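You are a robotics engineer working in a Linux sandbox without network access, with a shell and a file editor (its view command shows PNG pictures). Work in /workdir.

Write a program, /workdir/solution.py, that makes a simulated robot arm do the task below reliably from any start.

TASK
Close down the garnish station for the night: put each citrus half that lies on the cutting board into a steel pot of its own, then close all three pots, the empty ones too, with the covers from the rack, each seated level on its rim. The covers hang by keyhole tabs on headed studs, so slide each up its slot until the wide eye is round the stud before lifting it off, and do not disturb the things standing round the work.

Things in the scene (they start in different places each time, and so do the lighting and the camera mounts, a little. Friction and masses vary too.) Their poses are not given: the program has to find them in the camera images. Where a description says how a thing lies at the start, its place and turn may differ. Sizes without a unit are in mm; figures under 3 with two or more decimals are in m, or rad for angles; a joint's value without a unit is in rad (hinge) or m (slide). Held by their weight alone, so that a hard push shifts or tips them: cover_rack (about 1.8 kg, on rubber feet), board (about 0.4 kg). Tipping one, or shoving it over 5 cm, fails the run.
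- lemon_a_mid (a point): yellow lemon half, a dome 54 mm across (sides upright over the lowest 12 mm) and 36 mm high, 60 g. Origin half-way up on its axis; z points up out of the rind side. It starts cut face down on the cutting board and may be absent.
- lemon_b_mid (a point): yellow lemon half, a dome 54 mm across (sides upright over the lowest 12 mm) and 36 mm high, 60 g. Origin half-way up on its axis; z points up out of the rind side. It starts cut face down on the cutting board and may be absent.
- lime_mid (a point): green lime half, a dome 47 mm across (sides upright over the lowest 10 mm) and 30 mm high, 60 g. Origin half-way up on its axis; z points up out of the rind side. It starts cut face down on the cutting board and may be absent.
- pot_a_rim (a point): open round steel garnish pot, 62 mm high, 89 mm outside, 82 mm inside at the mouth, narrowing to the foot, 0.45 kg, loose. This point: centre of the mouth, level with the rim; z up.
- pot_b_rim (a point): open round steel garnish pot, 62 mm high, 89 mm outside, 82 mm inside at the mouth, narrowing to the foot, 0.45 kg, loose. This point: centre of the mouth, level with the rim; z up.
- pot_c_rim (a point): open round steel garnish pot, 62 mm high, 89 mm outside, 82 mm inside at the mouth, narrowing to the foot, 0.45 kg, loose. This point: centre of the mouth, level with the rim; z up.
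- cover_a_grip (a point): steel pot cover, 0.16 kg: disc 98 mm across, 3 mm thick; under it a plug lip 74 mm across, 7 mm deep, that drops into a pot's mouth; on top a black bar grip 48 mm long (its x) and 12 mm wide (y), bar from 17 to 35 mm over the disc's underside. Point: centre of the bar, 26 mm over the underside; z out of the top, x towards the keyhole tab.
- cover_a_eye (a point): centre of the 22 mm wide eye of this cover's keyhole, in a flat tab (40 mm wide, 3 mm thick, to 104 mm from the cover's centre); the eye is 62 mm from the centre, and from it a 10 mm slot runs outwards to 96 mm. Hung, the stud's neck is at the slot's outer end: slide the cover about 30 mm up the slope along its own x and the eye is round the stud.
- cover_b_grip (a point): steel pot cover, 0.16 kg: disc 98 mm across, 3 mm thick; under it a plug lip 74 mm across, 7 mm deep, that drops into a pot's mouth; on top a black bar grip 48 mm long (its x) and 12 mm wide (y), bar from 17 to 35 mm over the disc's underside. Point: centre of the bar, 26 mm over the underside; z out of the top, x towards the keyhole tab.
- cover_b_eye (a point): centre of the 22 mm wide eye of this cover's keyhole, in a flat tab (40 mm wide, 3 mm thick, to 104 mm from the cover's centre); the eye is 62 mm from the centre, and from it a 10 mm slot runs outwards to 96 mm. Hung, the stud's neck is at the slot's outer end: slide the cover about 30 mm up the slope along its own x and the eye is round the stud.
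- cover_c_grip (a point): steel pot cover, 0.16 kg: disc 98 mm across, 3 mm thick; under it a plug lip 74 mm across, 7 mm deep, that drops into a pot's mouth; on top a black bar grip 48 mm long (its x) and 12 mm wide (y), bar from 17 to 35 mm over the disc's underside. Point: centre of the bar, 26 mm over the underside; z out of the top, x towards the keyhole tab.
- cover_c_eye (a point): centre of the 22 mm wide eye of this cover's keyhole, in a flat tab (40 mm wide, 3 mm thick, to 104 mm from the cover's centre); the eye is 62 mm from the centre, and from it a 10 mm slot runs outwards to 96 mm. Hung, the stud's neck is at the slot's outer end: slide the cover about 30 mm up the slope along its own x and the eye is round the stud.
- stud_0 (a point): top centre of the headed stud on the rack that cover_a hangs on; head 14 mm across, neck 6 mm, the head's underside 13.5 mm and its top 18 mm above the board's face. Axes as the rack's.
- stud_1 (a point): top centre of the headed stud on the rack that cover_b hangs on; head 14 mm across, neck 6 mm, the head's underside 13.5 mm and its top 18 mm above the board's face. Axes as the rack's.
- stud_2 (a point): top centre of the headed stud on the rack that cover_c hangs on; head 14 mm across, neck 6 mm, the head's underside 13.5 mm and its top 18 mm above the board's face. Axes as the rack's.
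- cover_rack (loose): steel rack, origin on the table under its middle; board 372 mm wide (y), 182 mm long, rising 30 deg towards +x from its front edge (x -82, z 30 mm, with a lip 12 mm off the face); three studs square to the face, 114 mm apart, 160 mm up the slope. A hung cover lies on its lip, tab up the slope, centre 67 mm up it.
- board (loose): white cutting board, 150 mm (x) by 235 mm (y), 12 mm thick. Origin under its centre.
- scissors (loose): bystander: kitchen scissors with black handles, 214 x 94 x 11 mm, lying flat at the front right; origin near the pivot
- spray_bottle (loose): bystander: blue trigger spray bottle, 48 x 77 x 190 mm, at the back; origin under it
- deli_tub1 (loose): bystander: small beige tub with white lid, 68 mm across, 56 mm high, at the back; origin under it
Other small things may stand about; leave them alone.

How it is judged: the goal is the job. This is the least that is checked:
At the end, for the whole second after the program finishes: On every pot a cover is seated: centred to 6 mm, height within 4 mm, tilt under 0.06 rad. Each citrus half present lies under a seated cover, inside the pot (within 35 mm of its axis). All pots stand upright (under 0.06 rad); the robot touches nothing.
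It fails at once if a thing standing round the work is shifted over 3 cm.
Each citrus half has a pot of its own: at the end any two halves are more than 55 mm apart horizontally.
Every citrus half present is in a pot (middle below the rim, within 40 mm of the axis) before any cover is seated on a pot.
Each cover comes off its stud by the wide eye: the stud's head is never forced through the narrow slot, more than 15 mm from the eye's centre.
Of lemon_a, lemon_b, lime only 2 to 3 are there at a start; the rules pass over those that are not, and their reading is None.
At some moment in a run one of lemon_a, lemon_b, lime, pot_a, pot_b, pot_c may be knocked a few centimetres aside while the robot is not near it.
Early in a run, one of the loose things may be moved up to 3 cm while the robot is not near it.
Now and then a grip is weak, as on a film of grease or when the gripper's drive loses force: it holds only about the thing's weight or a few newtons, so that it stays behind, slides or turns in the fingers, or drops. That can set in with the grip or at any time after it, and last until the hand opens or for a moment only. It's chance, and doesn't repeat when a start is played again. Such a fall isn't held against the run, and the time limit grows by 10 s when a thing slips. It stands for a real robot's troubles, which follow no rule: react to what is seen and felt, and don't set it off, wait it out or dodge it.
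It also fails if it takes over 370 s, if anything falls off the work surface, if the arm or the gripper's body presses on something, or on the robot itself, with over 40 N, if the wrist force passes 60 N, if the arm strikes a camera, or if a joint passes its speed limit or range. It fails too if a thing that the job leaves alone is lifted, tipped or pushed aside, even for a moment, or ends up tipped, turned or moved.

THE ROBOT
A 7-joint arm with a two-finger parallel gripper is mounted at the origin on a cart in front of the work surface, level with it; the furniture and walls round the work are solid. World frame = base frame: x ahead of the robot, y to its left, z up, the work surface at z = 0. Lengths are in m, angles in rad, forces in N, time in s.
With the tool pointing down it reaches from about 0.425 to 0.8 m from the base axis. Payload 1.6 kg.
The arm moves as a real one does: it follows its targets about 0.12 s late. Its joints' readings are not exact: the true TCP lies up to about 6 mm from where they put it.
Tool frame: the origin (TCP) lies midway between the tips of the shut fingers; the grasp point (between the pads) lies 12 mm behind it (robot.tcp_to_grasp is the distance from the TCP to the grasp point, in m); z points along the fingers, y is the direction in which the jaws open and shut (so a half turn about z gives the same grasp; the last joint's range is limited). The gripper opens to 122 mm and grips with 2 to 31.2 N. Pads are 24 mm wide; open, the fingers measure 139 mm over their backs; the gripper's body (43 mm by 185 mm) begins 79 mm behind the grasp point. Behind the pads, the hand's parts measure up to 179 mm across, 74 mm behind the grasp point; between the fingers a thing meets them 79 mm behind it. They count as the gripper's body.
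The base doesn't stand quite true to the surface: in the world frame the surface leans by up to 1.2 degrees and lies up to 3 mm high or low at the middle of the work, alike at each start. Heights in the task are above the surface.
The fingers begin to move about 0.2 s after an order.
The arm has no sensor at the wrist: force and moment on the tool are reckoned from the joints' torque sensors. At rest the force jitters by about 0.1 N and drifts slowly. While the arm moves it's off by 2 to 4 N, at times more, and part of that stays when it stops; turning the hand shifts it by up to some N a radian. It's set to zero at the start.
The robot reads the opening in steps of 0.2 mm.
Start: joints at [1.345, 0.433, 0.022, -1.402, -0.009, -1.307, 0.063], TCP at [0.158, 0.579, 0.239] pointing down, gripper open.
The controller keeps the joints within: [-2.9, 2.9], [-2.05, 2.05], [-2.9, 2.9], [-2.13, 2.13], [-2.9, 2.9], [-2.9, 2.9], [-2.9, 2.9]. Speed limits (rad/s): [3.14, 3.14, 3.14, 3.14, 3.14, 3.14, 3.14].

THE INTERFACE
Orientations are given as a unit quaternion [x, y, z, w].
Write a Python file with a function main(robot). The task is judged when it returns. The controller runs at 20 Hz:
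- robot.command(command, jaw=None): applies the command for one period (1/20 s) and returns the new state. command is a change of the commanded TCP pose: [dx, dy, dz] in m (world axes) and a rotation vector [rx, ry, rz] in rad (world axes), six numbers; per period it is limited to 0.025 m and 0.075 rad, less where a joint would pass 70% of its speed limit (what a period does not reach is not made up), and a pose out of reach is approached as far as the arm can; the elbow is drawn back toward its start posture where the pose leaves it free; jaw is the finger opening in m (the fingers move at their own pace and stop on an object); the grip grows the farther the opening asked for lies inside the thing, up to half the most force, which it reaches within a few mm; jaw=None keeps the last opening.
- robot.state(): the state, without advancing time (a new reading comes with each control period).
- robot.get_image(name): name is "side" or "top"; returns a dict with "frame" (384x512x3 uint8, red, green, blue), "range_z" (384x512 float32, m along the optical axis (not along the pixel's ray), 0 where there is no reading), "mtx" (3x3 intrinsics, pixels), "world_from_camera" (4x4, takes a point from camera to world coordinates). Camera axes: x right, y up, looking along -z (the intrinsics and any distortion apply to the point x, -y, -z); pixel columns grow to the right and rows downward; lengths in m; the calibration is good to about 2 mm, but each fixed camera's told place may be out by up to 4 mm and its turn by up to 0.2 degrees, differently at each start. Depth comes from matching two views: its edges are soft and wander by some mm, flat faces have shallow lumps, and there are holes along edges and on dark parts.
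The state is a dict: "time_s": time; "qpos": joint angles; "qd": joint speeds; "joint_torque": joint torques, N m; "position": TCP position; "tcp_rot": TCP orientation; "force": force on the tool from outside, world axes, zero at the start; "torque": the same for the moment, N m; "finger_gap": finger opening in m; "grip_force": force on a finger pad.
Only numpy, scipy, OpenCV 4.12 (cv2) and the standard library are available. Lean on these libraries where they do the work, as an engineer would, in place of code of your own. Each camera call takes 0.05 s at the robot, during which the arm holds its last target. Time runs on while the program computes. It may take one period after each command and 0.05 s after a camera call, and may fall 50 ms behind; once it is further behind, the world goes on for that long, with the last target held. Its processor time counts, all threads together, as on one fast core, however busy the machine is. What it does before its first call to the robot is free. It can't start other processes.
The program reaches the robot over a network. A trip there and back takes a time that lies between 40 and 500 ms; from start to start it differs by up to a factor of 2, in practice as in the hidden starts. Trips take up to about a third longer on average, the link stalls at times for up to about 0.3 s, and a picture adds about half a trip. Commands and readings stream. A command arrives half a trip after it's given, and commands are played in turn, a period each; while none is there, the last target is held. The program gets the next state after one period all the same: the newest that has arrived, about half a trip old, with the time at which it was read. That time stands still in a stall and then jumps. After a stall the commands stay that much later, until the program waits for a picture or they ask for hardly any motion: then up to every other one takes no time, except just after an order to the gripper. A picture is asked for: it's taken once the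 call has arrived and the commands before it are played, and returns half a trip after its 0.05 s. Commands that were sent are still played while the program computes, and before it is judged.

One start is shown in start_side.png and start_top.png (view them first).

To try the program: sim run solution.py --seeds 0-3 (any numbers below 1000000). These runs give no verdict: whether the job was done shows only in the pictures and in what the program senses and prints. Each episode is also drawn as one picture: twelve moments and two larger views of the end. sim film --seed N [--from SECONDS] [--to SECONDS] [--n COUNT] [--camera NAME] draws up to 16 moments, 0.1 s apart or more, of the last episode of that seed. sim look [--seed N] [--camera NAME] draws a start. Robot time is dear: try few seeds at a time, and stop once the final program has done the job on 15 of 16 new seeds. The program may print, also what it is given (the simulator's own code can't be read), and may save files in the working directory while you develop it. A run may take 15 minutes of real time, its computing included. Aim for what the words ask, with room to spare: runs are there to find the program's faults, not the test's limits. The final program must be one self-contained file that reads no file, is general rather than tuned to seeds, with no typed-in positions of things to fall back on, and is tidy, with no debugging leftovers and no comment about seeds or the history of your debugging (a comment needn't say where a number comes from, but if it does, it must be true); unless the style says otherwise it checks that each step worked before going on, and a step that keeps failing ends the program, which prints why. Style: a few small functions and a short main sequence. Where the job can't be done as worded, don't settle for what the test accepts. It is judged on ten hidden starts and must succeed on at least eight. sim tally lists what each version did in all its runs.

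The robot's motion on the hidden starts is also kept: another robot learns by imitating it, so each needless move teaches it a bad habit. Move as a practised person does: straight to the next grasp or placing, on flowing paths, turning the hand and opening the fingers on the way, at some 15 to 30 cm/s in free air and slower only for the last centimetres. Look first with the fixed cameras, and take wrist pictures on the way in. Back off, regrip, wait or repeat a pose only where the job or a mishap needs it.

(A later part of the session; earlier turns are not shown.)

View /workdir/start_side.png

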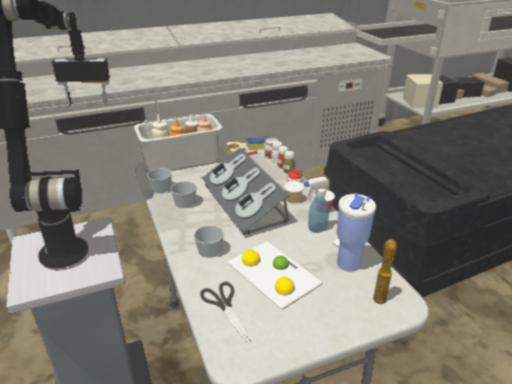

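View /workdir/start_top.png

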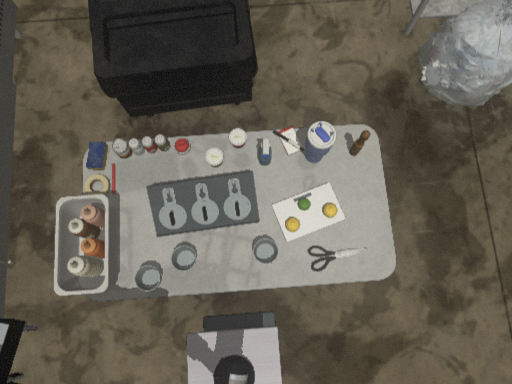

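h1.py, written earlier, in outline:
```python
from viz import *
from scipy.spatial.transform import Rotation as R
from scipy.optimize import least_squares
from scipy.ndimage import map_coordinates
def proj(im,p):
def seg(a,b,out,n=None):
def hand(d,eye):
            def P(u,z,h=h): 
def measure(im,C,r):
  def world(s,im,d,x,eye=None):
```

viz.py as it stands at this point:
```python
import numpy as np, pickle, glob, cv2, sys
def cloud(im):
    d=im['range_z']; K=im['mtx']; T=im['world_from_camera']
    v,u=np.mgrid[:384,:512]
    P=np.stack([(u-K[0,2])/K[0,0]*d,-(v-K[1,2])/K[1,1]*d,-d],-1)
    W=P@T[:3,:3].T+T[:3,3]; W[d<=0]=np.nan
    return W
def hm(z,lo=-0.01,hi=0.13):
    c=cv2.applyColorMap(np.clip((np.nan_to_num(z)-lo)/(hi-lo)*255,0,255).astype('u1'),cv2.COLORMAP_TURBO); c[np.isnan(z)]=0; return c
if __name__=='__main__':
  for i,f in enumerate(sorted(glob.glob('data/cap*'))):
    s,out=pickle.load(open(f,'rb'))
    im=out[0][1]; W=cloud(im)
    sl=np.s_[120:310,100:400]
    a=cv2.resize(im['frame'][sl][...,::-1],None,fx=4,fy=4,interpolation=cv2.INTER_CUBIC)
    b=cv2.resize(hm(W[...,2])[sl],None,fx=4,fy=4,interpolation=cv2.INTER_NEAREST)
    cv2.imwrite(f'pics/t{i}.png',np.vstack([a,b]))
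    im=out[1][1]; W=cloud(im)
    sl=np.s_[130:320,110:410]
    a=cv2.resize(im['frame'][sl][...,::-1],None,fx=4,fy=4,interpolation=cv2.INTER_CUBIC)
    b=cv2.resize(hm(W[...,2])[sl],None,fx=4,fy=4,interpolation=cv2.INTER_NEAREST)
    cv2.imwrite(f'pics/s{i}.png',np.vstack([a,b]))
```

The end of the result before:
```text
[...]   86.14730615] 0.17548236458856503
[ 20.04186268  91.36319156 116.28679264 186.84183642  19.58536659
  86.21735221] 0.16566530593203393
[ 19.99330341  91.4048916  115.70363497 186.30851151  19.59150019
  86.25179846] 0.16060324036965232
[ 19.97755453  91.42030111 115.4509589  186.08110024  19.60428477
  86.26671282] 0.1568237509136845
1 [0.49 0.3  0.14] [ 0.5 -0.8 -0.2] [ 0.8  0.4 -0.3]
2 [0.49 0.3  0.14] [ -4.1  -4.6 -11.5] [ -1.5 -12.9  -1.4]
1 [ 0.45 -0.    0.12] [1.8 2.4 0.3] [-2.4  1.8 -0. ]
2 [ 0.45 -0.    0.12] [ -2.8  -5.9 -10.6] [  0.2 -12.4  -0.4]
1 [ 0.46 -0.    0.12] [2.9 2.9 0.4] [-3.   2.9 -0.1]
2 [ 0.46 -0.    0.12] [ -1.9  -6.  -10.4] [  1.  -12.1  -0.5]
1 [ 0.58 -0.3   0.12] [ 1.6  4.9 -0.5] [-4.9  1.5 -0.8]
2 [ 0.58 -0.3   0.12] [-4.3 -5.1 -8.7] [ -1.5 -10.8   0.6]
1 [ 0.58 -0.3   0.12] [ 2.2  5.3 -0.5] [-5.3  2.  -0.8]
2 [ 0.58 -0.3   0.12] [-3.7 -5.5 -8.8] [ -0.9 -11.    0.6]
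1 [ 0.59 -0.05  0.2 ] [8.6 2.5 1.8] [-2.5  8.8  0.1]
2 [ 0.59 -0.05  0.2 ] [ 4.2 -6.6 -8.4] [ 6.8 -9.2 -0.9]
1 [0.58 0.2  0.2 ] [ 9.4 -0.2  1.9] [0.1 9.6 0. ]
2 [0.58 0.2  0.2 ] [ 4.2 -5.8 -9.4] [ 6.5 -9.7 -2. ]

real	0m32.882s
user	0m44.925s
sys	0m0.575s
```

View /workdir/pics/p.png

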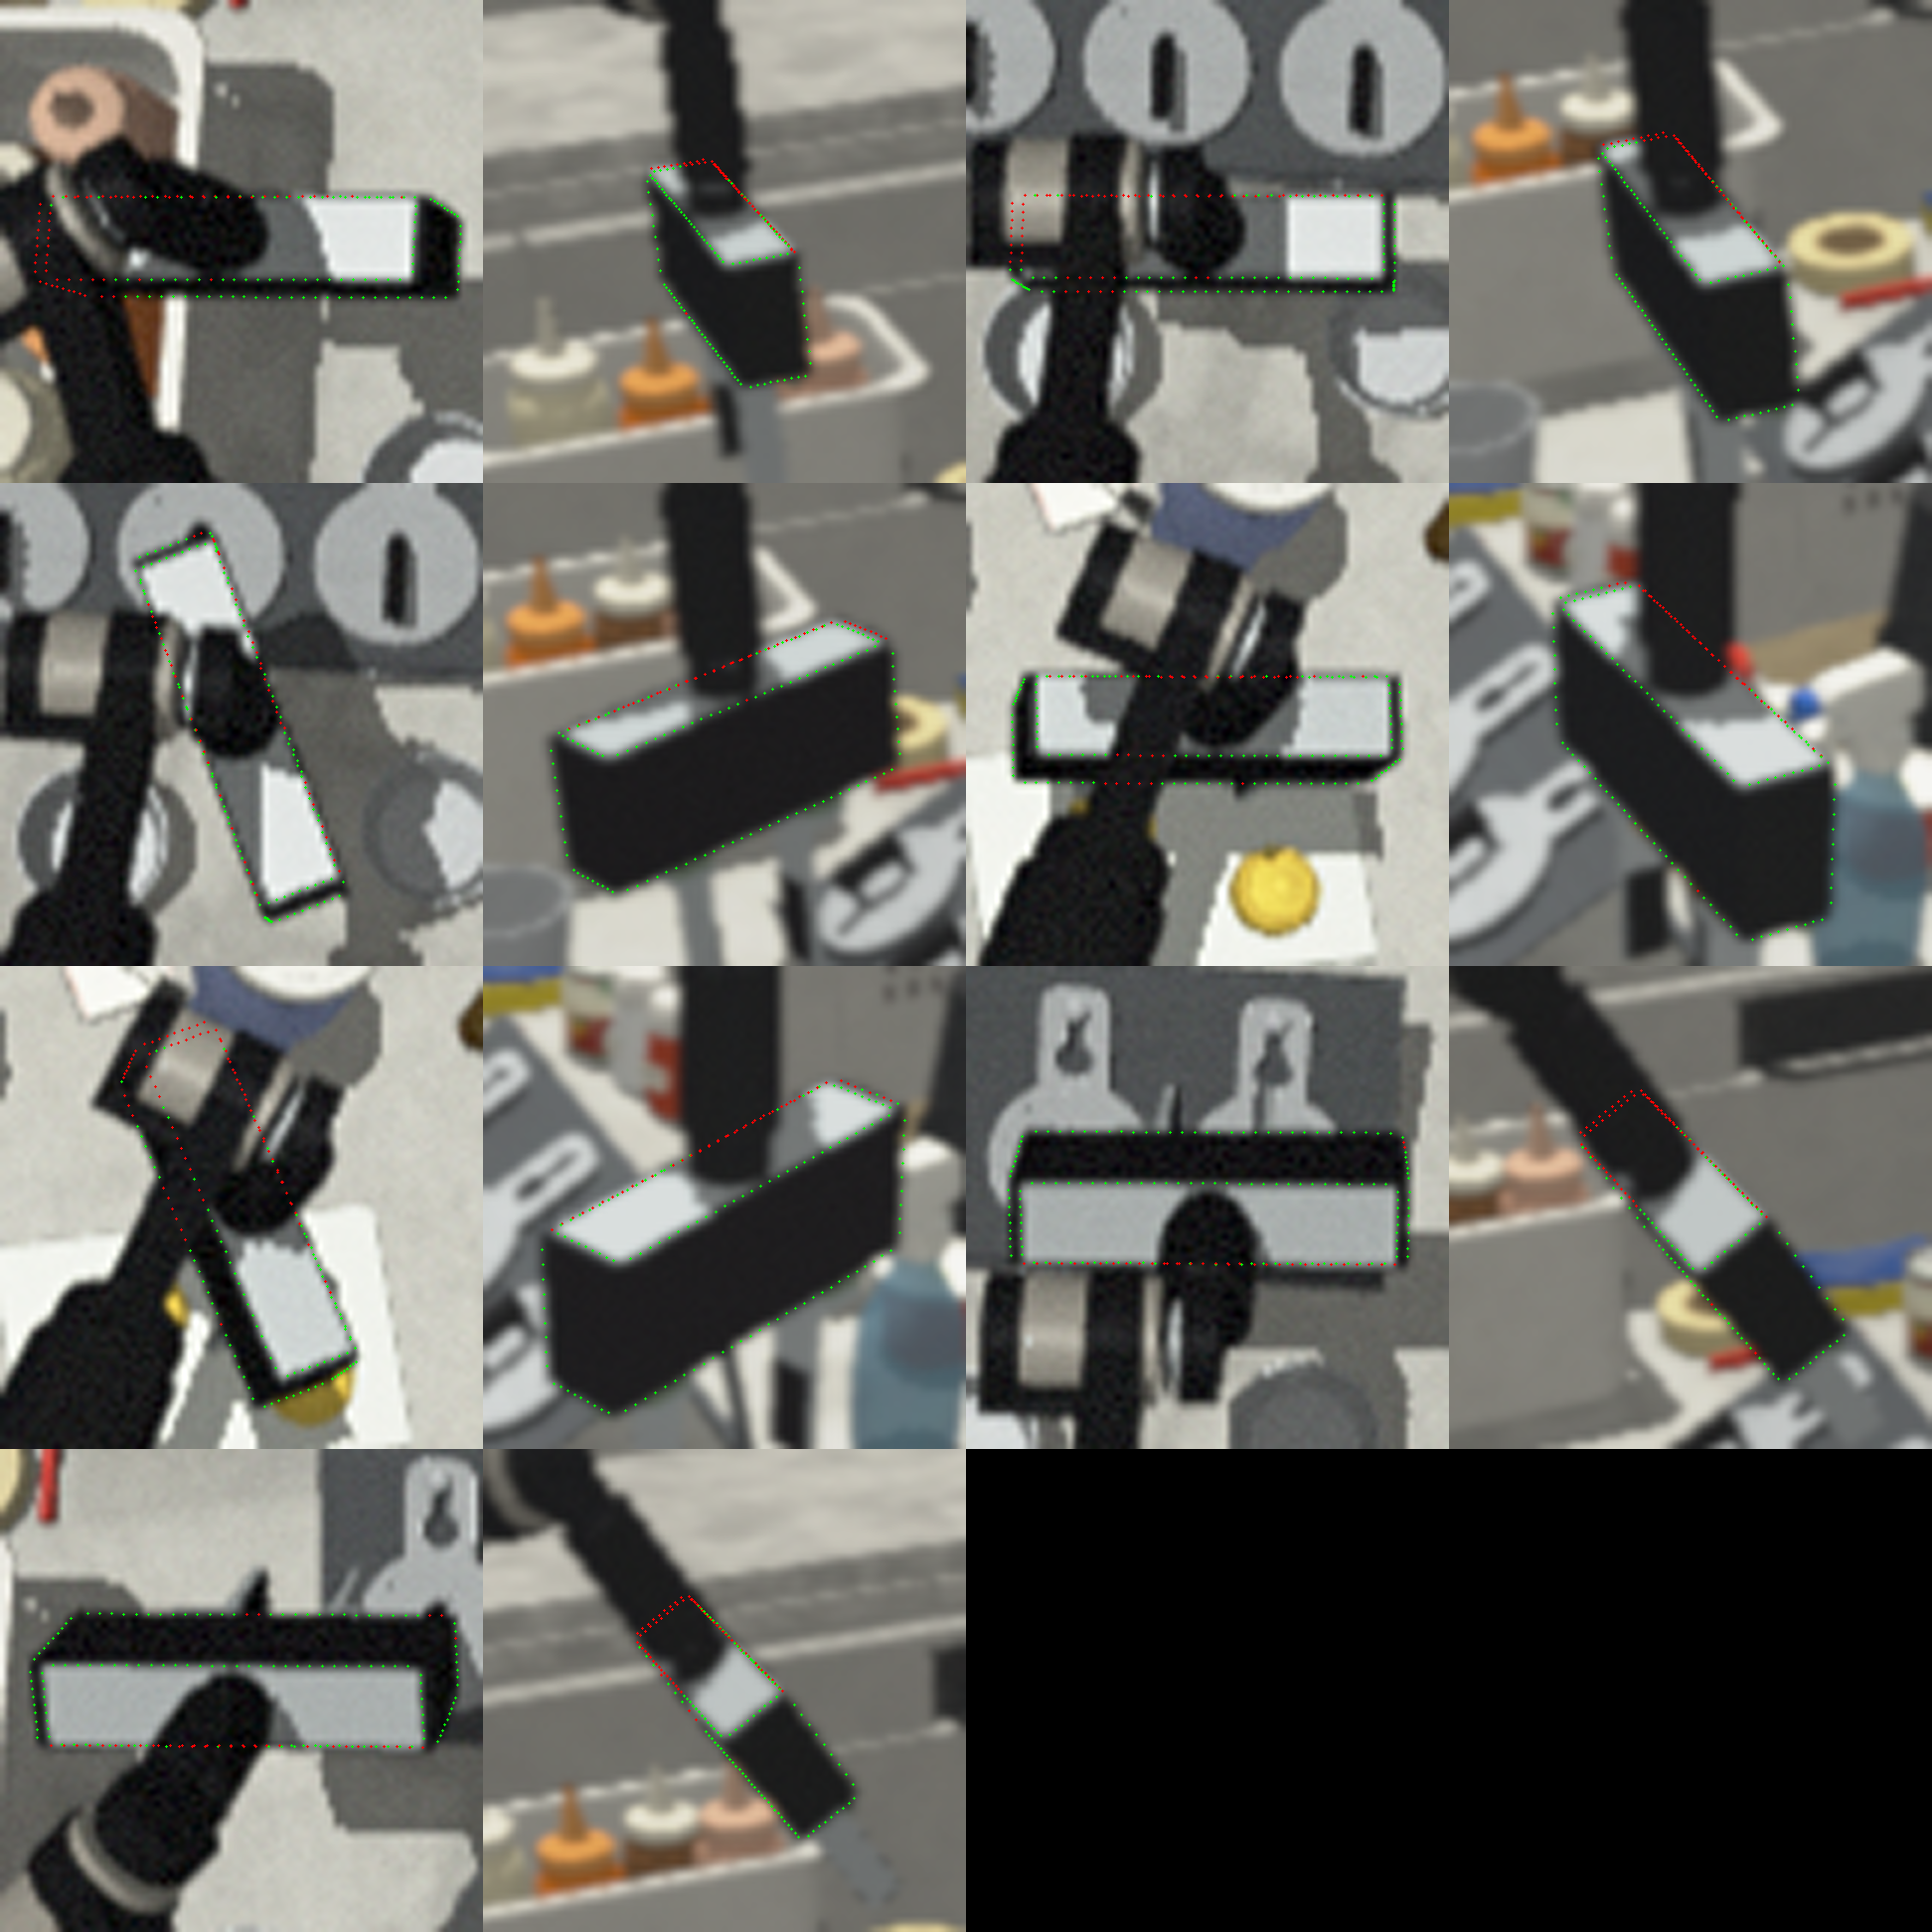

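```bash
cd /workdir; cat > h2.py <<'E'
from h1 import *
import h1
log,ims=pickle.load(open(glob.glob('data/exp1*')[0],'rb'))
t=np.array([l[2]['time_s'] for l in log]); idx=np.where(np.diff(t)>0.8)[0]+1
for gam in (1,2.2):
  obs=[]
  for j in range(1,8):
    for k in (1,2):
        im=dict(ims[j][k]); im['frame']=255*(im['frame']/255.)**gam; obs.append((log[idx[j]][2],im,k-1))
  def cam(im,c):
    D=np.eye(4); D[:3,:3]=R.from_rotvec(c[3:]).as_matrix(); D[:3,3]=c[:3]; return dict(im,world_from_camera=im['world_from_camera']@D)
  def world(s,im,d,x=0):
    Rm=R.from_quat(s['tcp_rot']); eye=Rm.inv().apply(im['world_from_camera'][:3,3]-s['position'])
    C=np.concatenate(hand(d,eye)); C=C@Rm.as_matrix().T; C[:,0]+=s['position']+x; return C
  z=np.r_[.020,.0914,.102,.173,.0196,.0863,np.zeros(12)]
  for r in [3,2,1.25,1.25]:
    M=[measure(cam(im,z[6+6*k:12+6*k]),world(s,im,z[:6]),r) for s,im,k in obs]
    def res(z):
        o=[z[6:]/np.tile([.003]*3+[.002]*3,2)*2]
        for (s,im,k),(m,n,ok) in zip(obs,M):
            o.append(((proj(cam(im,z[6+6*k:12+6*k]),world(s,im,z[:6])[:,0])[0]-m)*n).sum(1)[ok])
        return np.concatenate(o)
    r_=least_squares(res,z,loss='soft_l1',f_scale=.3,x_scale=1e-3,max_nfev=8); z=r_.x
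  print(gam,(z*1e3).round(1),np.median(abs(r_.fun)))
  for (s,im,k),(m,n,ok) in zip(obs,M):
    c=cam(im,z[6+6*k:12+6*k]); uv,dep=proj(c,world(s,im,z[:6])[:,0])
    r_=least_squares(lambda x:((uv+x-m)*n).sum(1)[ok],[0,0],loss='cauchy',f_scale=.3)
    print(k,s['position'].round(2),(r_.x*dep.mean()/im['mtx'][0,0]*1e3).round(1),np.median(abs(r_.fun)).round(2))
E
python3 h2.py
```

```text
1 [ 2.060e+01  9.200e+01  1.002e+02  1.712e+02  1.980e+01  8.690e+01
  2.400e+00 -1.000e-01 -2.400e+00 -3.300e+00 -4.000e-01 -1.100e+00
  4.000e-01 -9.000e-01  9.000e-01 -8.000e-01 -4.000e-01 -3.100e+00] 0.22327355958508563
0 [0.49 0.3  0.14] [-0.  1.] 0.17
1 [0.49 0.3  0.14] [-1.1 -0.1] 0.23
0 [ 0.45 -0.    0.12] [-0.2  0.4] 0.12
1 [ 0.45 -0.    0.12] [0.1 0.1] 0.23
0 [ 0.46 -0.    0.12] [-0.6 -0.9] 0.33
1 [ 0.46 -0.    0.12] [ 1.  -0.3] 0.13
0 [ 0.58 -0.3   0.12] [ 0.  -0.3] 0.21
1 [ 0.58 -0.3   0.12] [-0.4 -0.2] 0.16
0 [ 0.58 -0.3   0.12] [-0.1 -0.7] 0.19
1 [ 0.58 -0.3   0.12] [ 0.3 -0.1] 0.14
0 [ 0.59 -0.05  0.2 ] [-0.1  0.6] 0.15
1 [ 0.59 -0.05  0.2 ] [0.3 0.2] 0.18
0 [0.58 0.2  0.2 ] [ 0.1 -0.5] 0.2
1 [0.58 0.2  0.2 ] [ 0.2 -0. ] 0.19
2.2 [ 2.160e+01  9.260e+01  9.920e+01  1.719e+02  1.870e+01  8.610e+01
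  2.200e+00 -6.000e-01 -2.000e+00 -3.000e+00 -6.000e-01 -1.300e+00
  1.000e-01 -1.100e+00  6.000e-01 -6.000e-01 -7.000e-01 -2.500e+00] 0.18905098066812565
0 [0.49 0.3  0.14] [0.1 1.1] 0.13
1 [0.49 0.3  0.14] [-1.4 -0.3] 0.17
0 [ 0.45 -0.    0.12] [-0.4  0.1] 0.06
1 [ 0.45 -0.    0.12] [0.2 0. ] 0.14
0 [ 0.46 -0.    0.12] [-0.1 -0.7] 0.25
1 [ 0.46 -0.    0.12] [ 0.7 -0.2] 0.09
0 [ 0.58 -0.3   0.12] [-0.1 -0.3] 0.2
1 [ 0.58 -0.3   0.12] [-0.3 -0.2] 0.17
0 [ 0.58 -0.3   0.12] [-0.1 -0.4] 0.14
1 [ 0.58 -0.3   0.12] [ 0.1 -0. ] 0.13
0 [ 0.59 -0.05  0.2 ] [0.1 0.6] 0.14
1 [ 0.59 -0.05  0.2 ] [ 0.3 -0. ] 0.12
0 [0.58 0.2  0.2 ] [ 0.1 -0.6] 0.21
1 [0.58 0.2  0.2 ] [-0.1  0. ] 0.19
```

```bash
cd /workdir; python3 - <<'E'
from viz import *
np.set_printoptions(precision=2,suppress=True,linewidth=150)
log,ims=pickle.load(open(glob.glob('data/exp1*')[0],'rb'))
off=np.array([5.0,-1.19,0.31])
for rng in (range(10,26),range(120,138),range(168,186),range(217,235),range(315,333)):
    for i in rng:
        p,q,s=log[i]; print(i,'%.2f'%s['time_s'],p*1e3,(s['position']-log[rng[-1]-6][0])*1e3-off,s['force'],s['finger_gap'].__round__(4))
    print()
E
```

```text
10 0.39 [152.59 579.99 238.1 ] [-48.43  14.13 -36.44] [-0.1  -0.79  0.33] 0.122
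11 0.45 [152.59 579.99 238.1 ] [-48.77  14.18 -36.45] [-0.34 -0.94  0.27] 0.122
12 0.49 [152.59 579.99 238.1 ] [-49.02  14.26 -36.47] [-0.71 -0.71 -0.12] 0.122
13 0.54 [152.59 579.99 238.1 ] [-48.71  14.16 -36.46] [-0.55 -0.97  0.  ] 0.122
14 1.63 [154.23 579.49 239.48] [-48.76  14.17 -36.45] [ 0.4  -0.6   0.27] 0.122
15 1.69 [158.8  578.08 243.32] [-48.62  14.13 -36.45] [ 0.63 -0.36 -0.07] 0.122
16 1.74 [165.76 575.94 249.17] [-48.77  14.18 -36.45] [ 0.66 -0.28  0.1 ] 0.122
17 1.79 [174.58 573.22 256.59] [-48.82  14.19 -36.46] [ 0.66 -0.11 -0.21] 0.122
18 1.84 [184.73 570.1  265.12] [-48.67  14.15 -36.45] [ 0.71 -0.31 -0.12] 0.122
19 1.89 [195.69 566.72 274.33] [-48.67  14.15 -36.45] [ 0.97 -0.24 -0.09] 0.122
20 1.94 [206.9  563.27 283.76] [-48.82  14.19 -36.46] [ 0.9  -0.17 -0.25] 0.122
21 1.98 [217.85 559.9  292.97] [-48.8   14.17 -36.35] [ 1.03 -0.28 -0.46] 0.122
22 2.04 [228.01 556.77 301.51] [-48.53  14.12 -35.37] [ 0.23  0.14 -1.17] 0.122
23 2.08 [236.83 554.05 308.93] [-47.36  13.92 -33.91] [-0.34  0.13 -1.47] 0.122
24 2.13 [243.79 551.91 314.78] [-41.96  12.47 -29.35] [-0.92  0.85 -2.7 ] 0.122
25 2.19 [248.36 550.51 318.62] [-31.79   9.71 -22.08] [-0.39  0.69 -1.7 ] 0.122

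120 7.98 [450.1    0.98 120.07] [ 7.06 74.18  6.06] [ 4.62 -5.65 -0.44] 0.012
121 8.03 [450.   0. 120.] [ 5.82 61.23  5.23] [ 4.96 -5.01 -0.37] 0.012
122 8.08 [450.   0. 120.] [ 4.68 48.78  4.46] [ 5.42 -4.26 -0.59] 0.012
123 8.13 [450.   0. 120.] [ 3.64 36.81  3.74] [ 5.02 -4.77 -0.67] 0.012
124 8.18 [450.   0. 120.] [ 2.85 27.19  3.2 ] [ 4.71 -4.94 -0.74] 0.012
125 8.23 [450.   0. 120.] [ 1.55 15.84  2.61] [ 3.76 -6.54  0.29] 0.012
126 8.28 [450.   0. 120.] [ 0.84 10.53  2.18] [ 3.73 -5.67  0.28] 0.012
127 8.32 [450.   0. 120.] [0.39 5.16 1.72] [ 3.58 -6.53  0.97] 0.012
128 8.38 [450.   0. 120.] [-0.06  0.47  1.3 ] [ 3.34 -6.39  0.61] 0.012
129 8.43 [450.   0. 120.] [-0.23 -1.12  1.08] [ 3.38 -6.37  0.47] 0.012
130 8.48 [450.   0. 120.] [-0.18 -1.44  0.92] [ 3.68 -5.83  0.6 ] 0.012
131 8.53 [450.   0. 120.] [-0.13 -1.46  0.87] [ 3.68 -5.55  0.61] 0.012
132 8.58 [450.   0. 120.] [-0.14 -1.54  0.84] [ 3.63 -5.57  0.56] 0.012
133 8.62 [450.   0. 120.] [-0.17 -1.48  0.78] [ 3.65 -5.8   0.48] 0.012
134 8.68 [450.   0. 120.] [-0.2  -1.41  0.72] [ 3.48 -5.82  0.51] 0.012
135 8.72 [450.   0. 120.] [-0.19 -1.18  0.65] [ 3.69 -6.02  0.63] 0.012
136 9.82 [450.   0. 120.] [-0.03  0.08  0.12] [ 3.78 -6.15  0.37] 0.012
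137 9.88 [450.   0. 120.] [-0.04  0.08  0.12] [ 3.7  -5.99  0.43] 0.012

168 11.43 [450.   0. 120.] [-2.8  -0.09  1.26] [  1.12 -10.91  -2.05] 0.054
169 11.48 [450.   0. 120.] [-2.8  -0.07  1.24] [  0.78 -11.05  -2.36] 0.054
170 11.53 [450.   0. 120.] [-2.8  -0.06  1.23] [  0.8  -10.77  -1.75] 0.054
171 11.57 [450.   0. 120.] [-2.81 -0.05  1.21] [  1.13 -10.77  -1.77] 0.054
172 11.62 [450.   0. 120.] [-2.8  -0.04  1.21] [  0.49 -10.72  -1.19] 0.054
173 11.68 [450.   0. 120.] [-2.8  -0.02  1.2 ] [  0.83 -10.99  -1.12] 0.054
174 11.73 [450.   0. 120.] [-2.81 -0.02  1.2 ] [  1.24 -11.33  -1.26] 0.054
175 11.78 [450.   0. 120.] [-2.8  -0.02  1.2 ] [  1.09 -11.3   -1.21] 0.054
176 11.82 [450.   0. 120.] [-2.8  -0.03  1.22] [  1.13 -11.3   -1.25] 0.054
177 11.87 [450.   0. 120.] [-2.49 -0.01  1.24] [  0.88 -11.47  -1.73] 0.054
178 11.93 [450.   0. 120.] [-1.89  0.1   1.3 ] [  1.71 -11.16  -1.48] 0.054
179 11.98 [450.   0. 120.] [-1.55 -0.09  1.29] [  1.6  -11.5   -1.49] 0.054
180 12.03 [450.   0. 120.] [-1.27 -0.13  1.16] [  1.44 -11.9   -1.81] 0.054
181 12.07 [450.   0. 120.] [-1.05  0.05  0.93] [  1.51 -11.48  -1.71] 0.054
182 12.12 [450.   0. 120.] [-0.86  0.29  0.69] [  1.64 -11.62  -1.56] 0.054
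183 12.18 [450.   0. 120.] [-0.72  0.42  0.47] [  1.46 -11.67  -1.77] 0.054
184 13.27 [450.33  -0.76 120.  ] [0.26 0.07 0.24] [  1.93 -11.32  -1.26] 0.054
185 13.32 [451.3   -2.99 120.  ] [0.19 0.08 0.22] [  1.76 -11.47  -1.26] 0.054

217 14.92 [ 580. -300.  120.] [-25.13  50.27   2.62] [ 5.39 -7.42 -1.28] 0.0801
218 14.97 [ 580. -300.  120.] [-21.36  37.     2.7 ] [ 3.99 -6.81 -1.14] 0.0801
219 15.01 [ 580. -300.  120.] [-18.76  31.3    2.72] [ 3.81 -6.07 -0.64] 0.0801
220 15.07 [ 580. -300.  120.] [-13.55  21.77   2.63] [ 3.99 -6.7   0.12] 0.0801
221 15.12 [ 580. -300.  120.] [-10.59  15.     2.6 ] [ 2.94 -5.74  0.11] 0.0801
222 15.17 [ 580. -300.  120.] [-8.65  9.83  2.62] [ 2.55 -6.67 -0.19] 0.0801
223 15.22 [ 580. -300.  120.] [-6.7   4.82  2.62] [ 3.55 -6.69  0.29] 0.0801
224 15.27 [ 580. -300.  120.] [-5.06  1.33  2.62] [ 3.68 -6.54  0.07] 0.0801
225 15.32 [ 580. -300.  120.] [-3.75 -0.81  2.59] [ 4.04 -6.56  0.07] 0.0801
226 15.37 [ 580. -300.  120.] [-3.03 -1.13  2.4 ] [ 3.78 -6.45 -0.47] 0.0801
227 15.42 [ 580. -300.  120.] [-2.28 -0.65  2.06] [ 3.41 -6.44 -0.47] 0.0801
228 15.47 [ 580. -300.  120.] [-1.93  0.24  1.62] [ 3.45 -6.26 -0.61] 0.0801
229 15.52 [ 580. -300.  120.] [-1.62  0.32  1.28] [ 3.27 -6.66 -0.5 ] 0.0801
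230 15.57 [ 580. -300.  120.] [-1.33  0.13  0.98] [ 3.62 -6.67 -0.6 ] 0.0801
231 15.62 [ 580. -300.  120.] [-1.19 -0.11  0.7 ] [ 3.93 -6.57 -0.63] 0.0801
232 16.73 [ 580. -300.  120.] [-0.15  0.09 -0.02] [ 4.24 -5.54 -1.04] 0.0801
233 16.77 [ 580. -300.  120.] [-0.13  0.08 -0.  ] [ 4.28 -5.6  -0.97] 0.0801
234 16.83 [ 580. -300.  120.] [-0.14  0.07 -0.  ] [ 4.18 -5.55 -1.1 ] 0.0801

315 21.93 [580. -50. 200.] [ -0.35 -33.82  -8.78] [ 4.11 -6.68  3.55] 0.04
316 21.98 [580. -50. 200.] [ -0.59 -26.84  -6.47] [ 2.79 -6.02  2.63] 0.04
317 22.02 [580. -50. 200.] [ -0.59 -19.96  -4.33] [ 3.45 -5.69  2.63] 0.04
318 22.07 [580. -50. 200.] [ -0.64 -14.05  -2.39] [ 3.46 -5.28  2.95] 0.04
319 22.12 [580. -50. 200.] [-0.72 -9.86 -1.  ] [ 3.63 -5.51  2.45] 0.04
320 22.18 [580. -50. 200.] [-0.8  -4.88  0.62] [ 3.6  -5.81  2.46] 0.04
321 22.23 [580. -50. 200.] [-0.8  -1.55  1.7 ] [ 3.66 -4.72  1.75] 0.04
322 22.27 [580. -50. 200.] [-0.63  0.37  2.3 ] [ 3.09 -4.6   2.17] 0.04
323 22.32 [580. -50. 200.] [-0.38  1.91  2.41] [ 3.55 -5.14  2.05] 0.04
324 22.37 [580. -50. 200.] [-0.18  3.01  2.18] [ 3.71 -4.29  2.33] 0.04
325 22.43 [580. -50. 200.] [-0.02  3.77  2.49] [ 3.88 -4.08  2.51] 0.04
326 22.47 [580. -50. 200.] [0.05 3.27 2.65] [ 3.91 -4.37  2.47] 0.04
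327 22.52 [580. -50. 200.] [-0.71  2.22  2.32] [ 3.76 -4.46  2.06] 0.04
328 22.57 [580. -50. 200.] [-0.71  1.5   2.61] [ 4.07 -4.57  2.51] 0.04
329 22.62 [580. -50. 200.] [-1.06  1.09  2.51] [ 3.91 -4.69  2.26] 0.04
330 23.70 [580.   -48.83 200.  ] [0.01 0.13 0.05] [ 3.91 -5.01  2.57] 0.04
331 23.75 [580.   -45.46 200.  ] [0.02 0.13 0.06] [ 3.64 -4.89  2.29] 0.04
332 23.81 [580.   -40.06 200.  ] [0.02 0.13 0.07] [ 3.75 -4.95  2.41] 0.04
```

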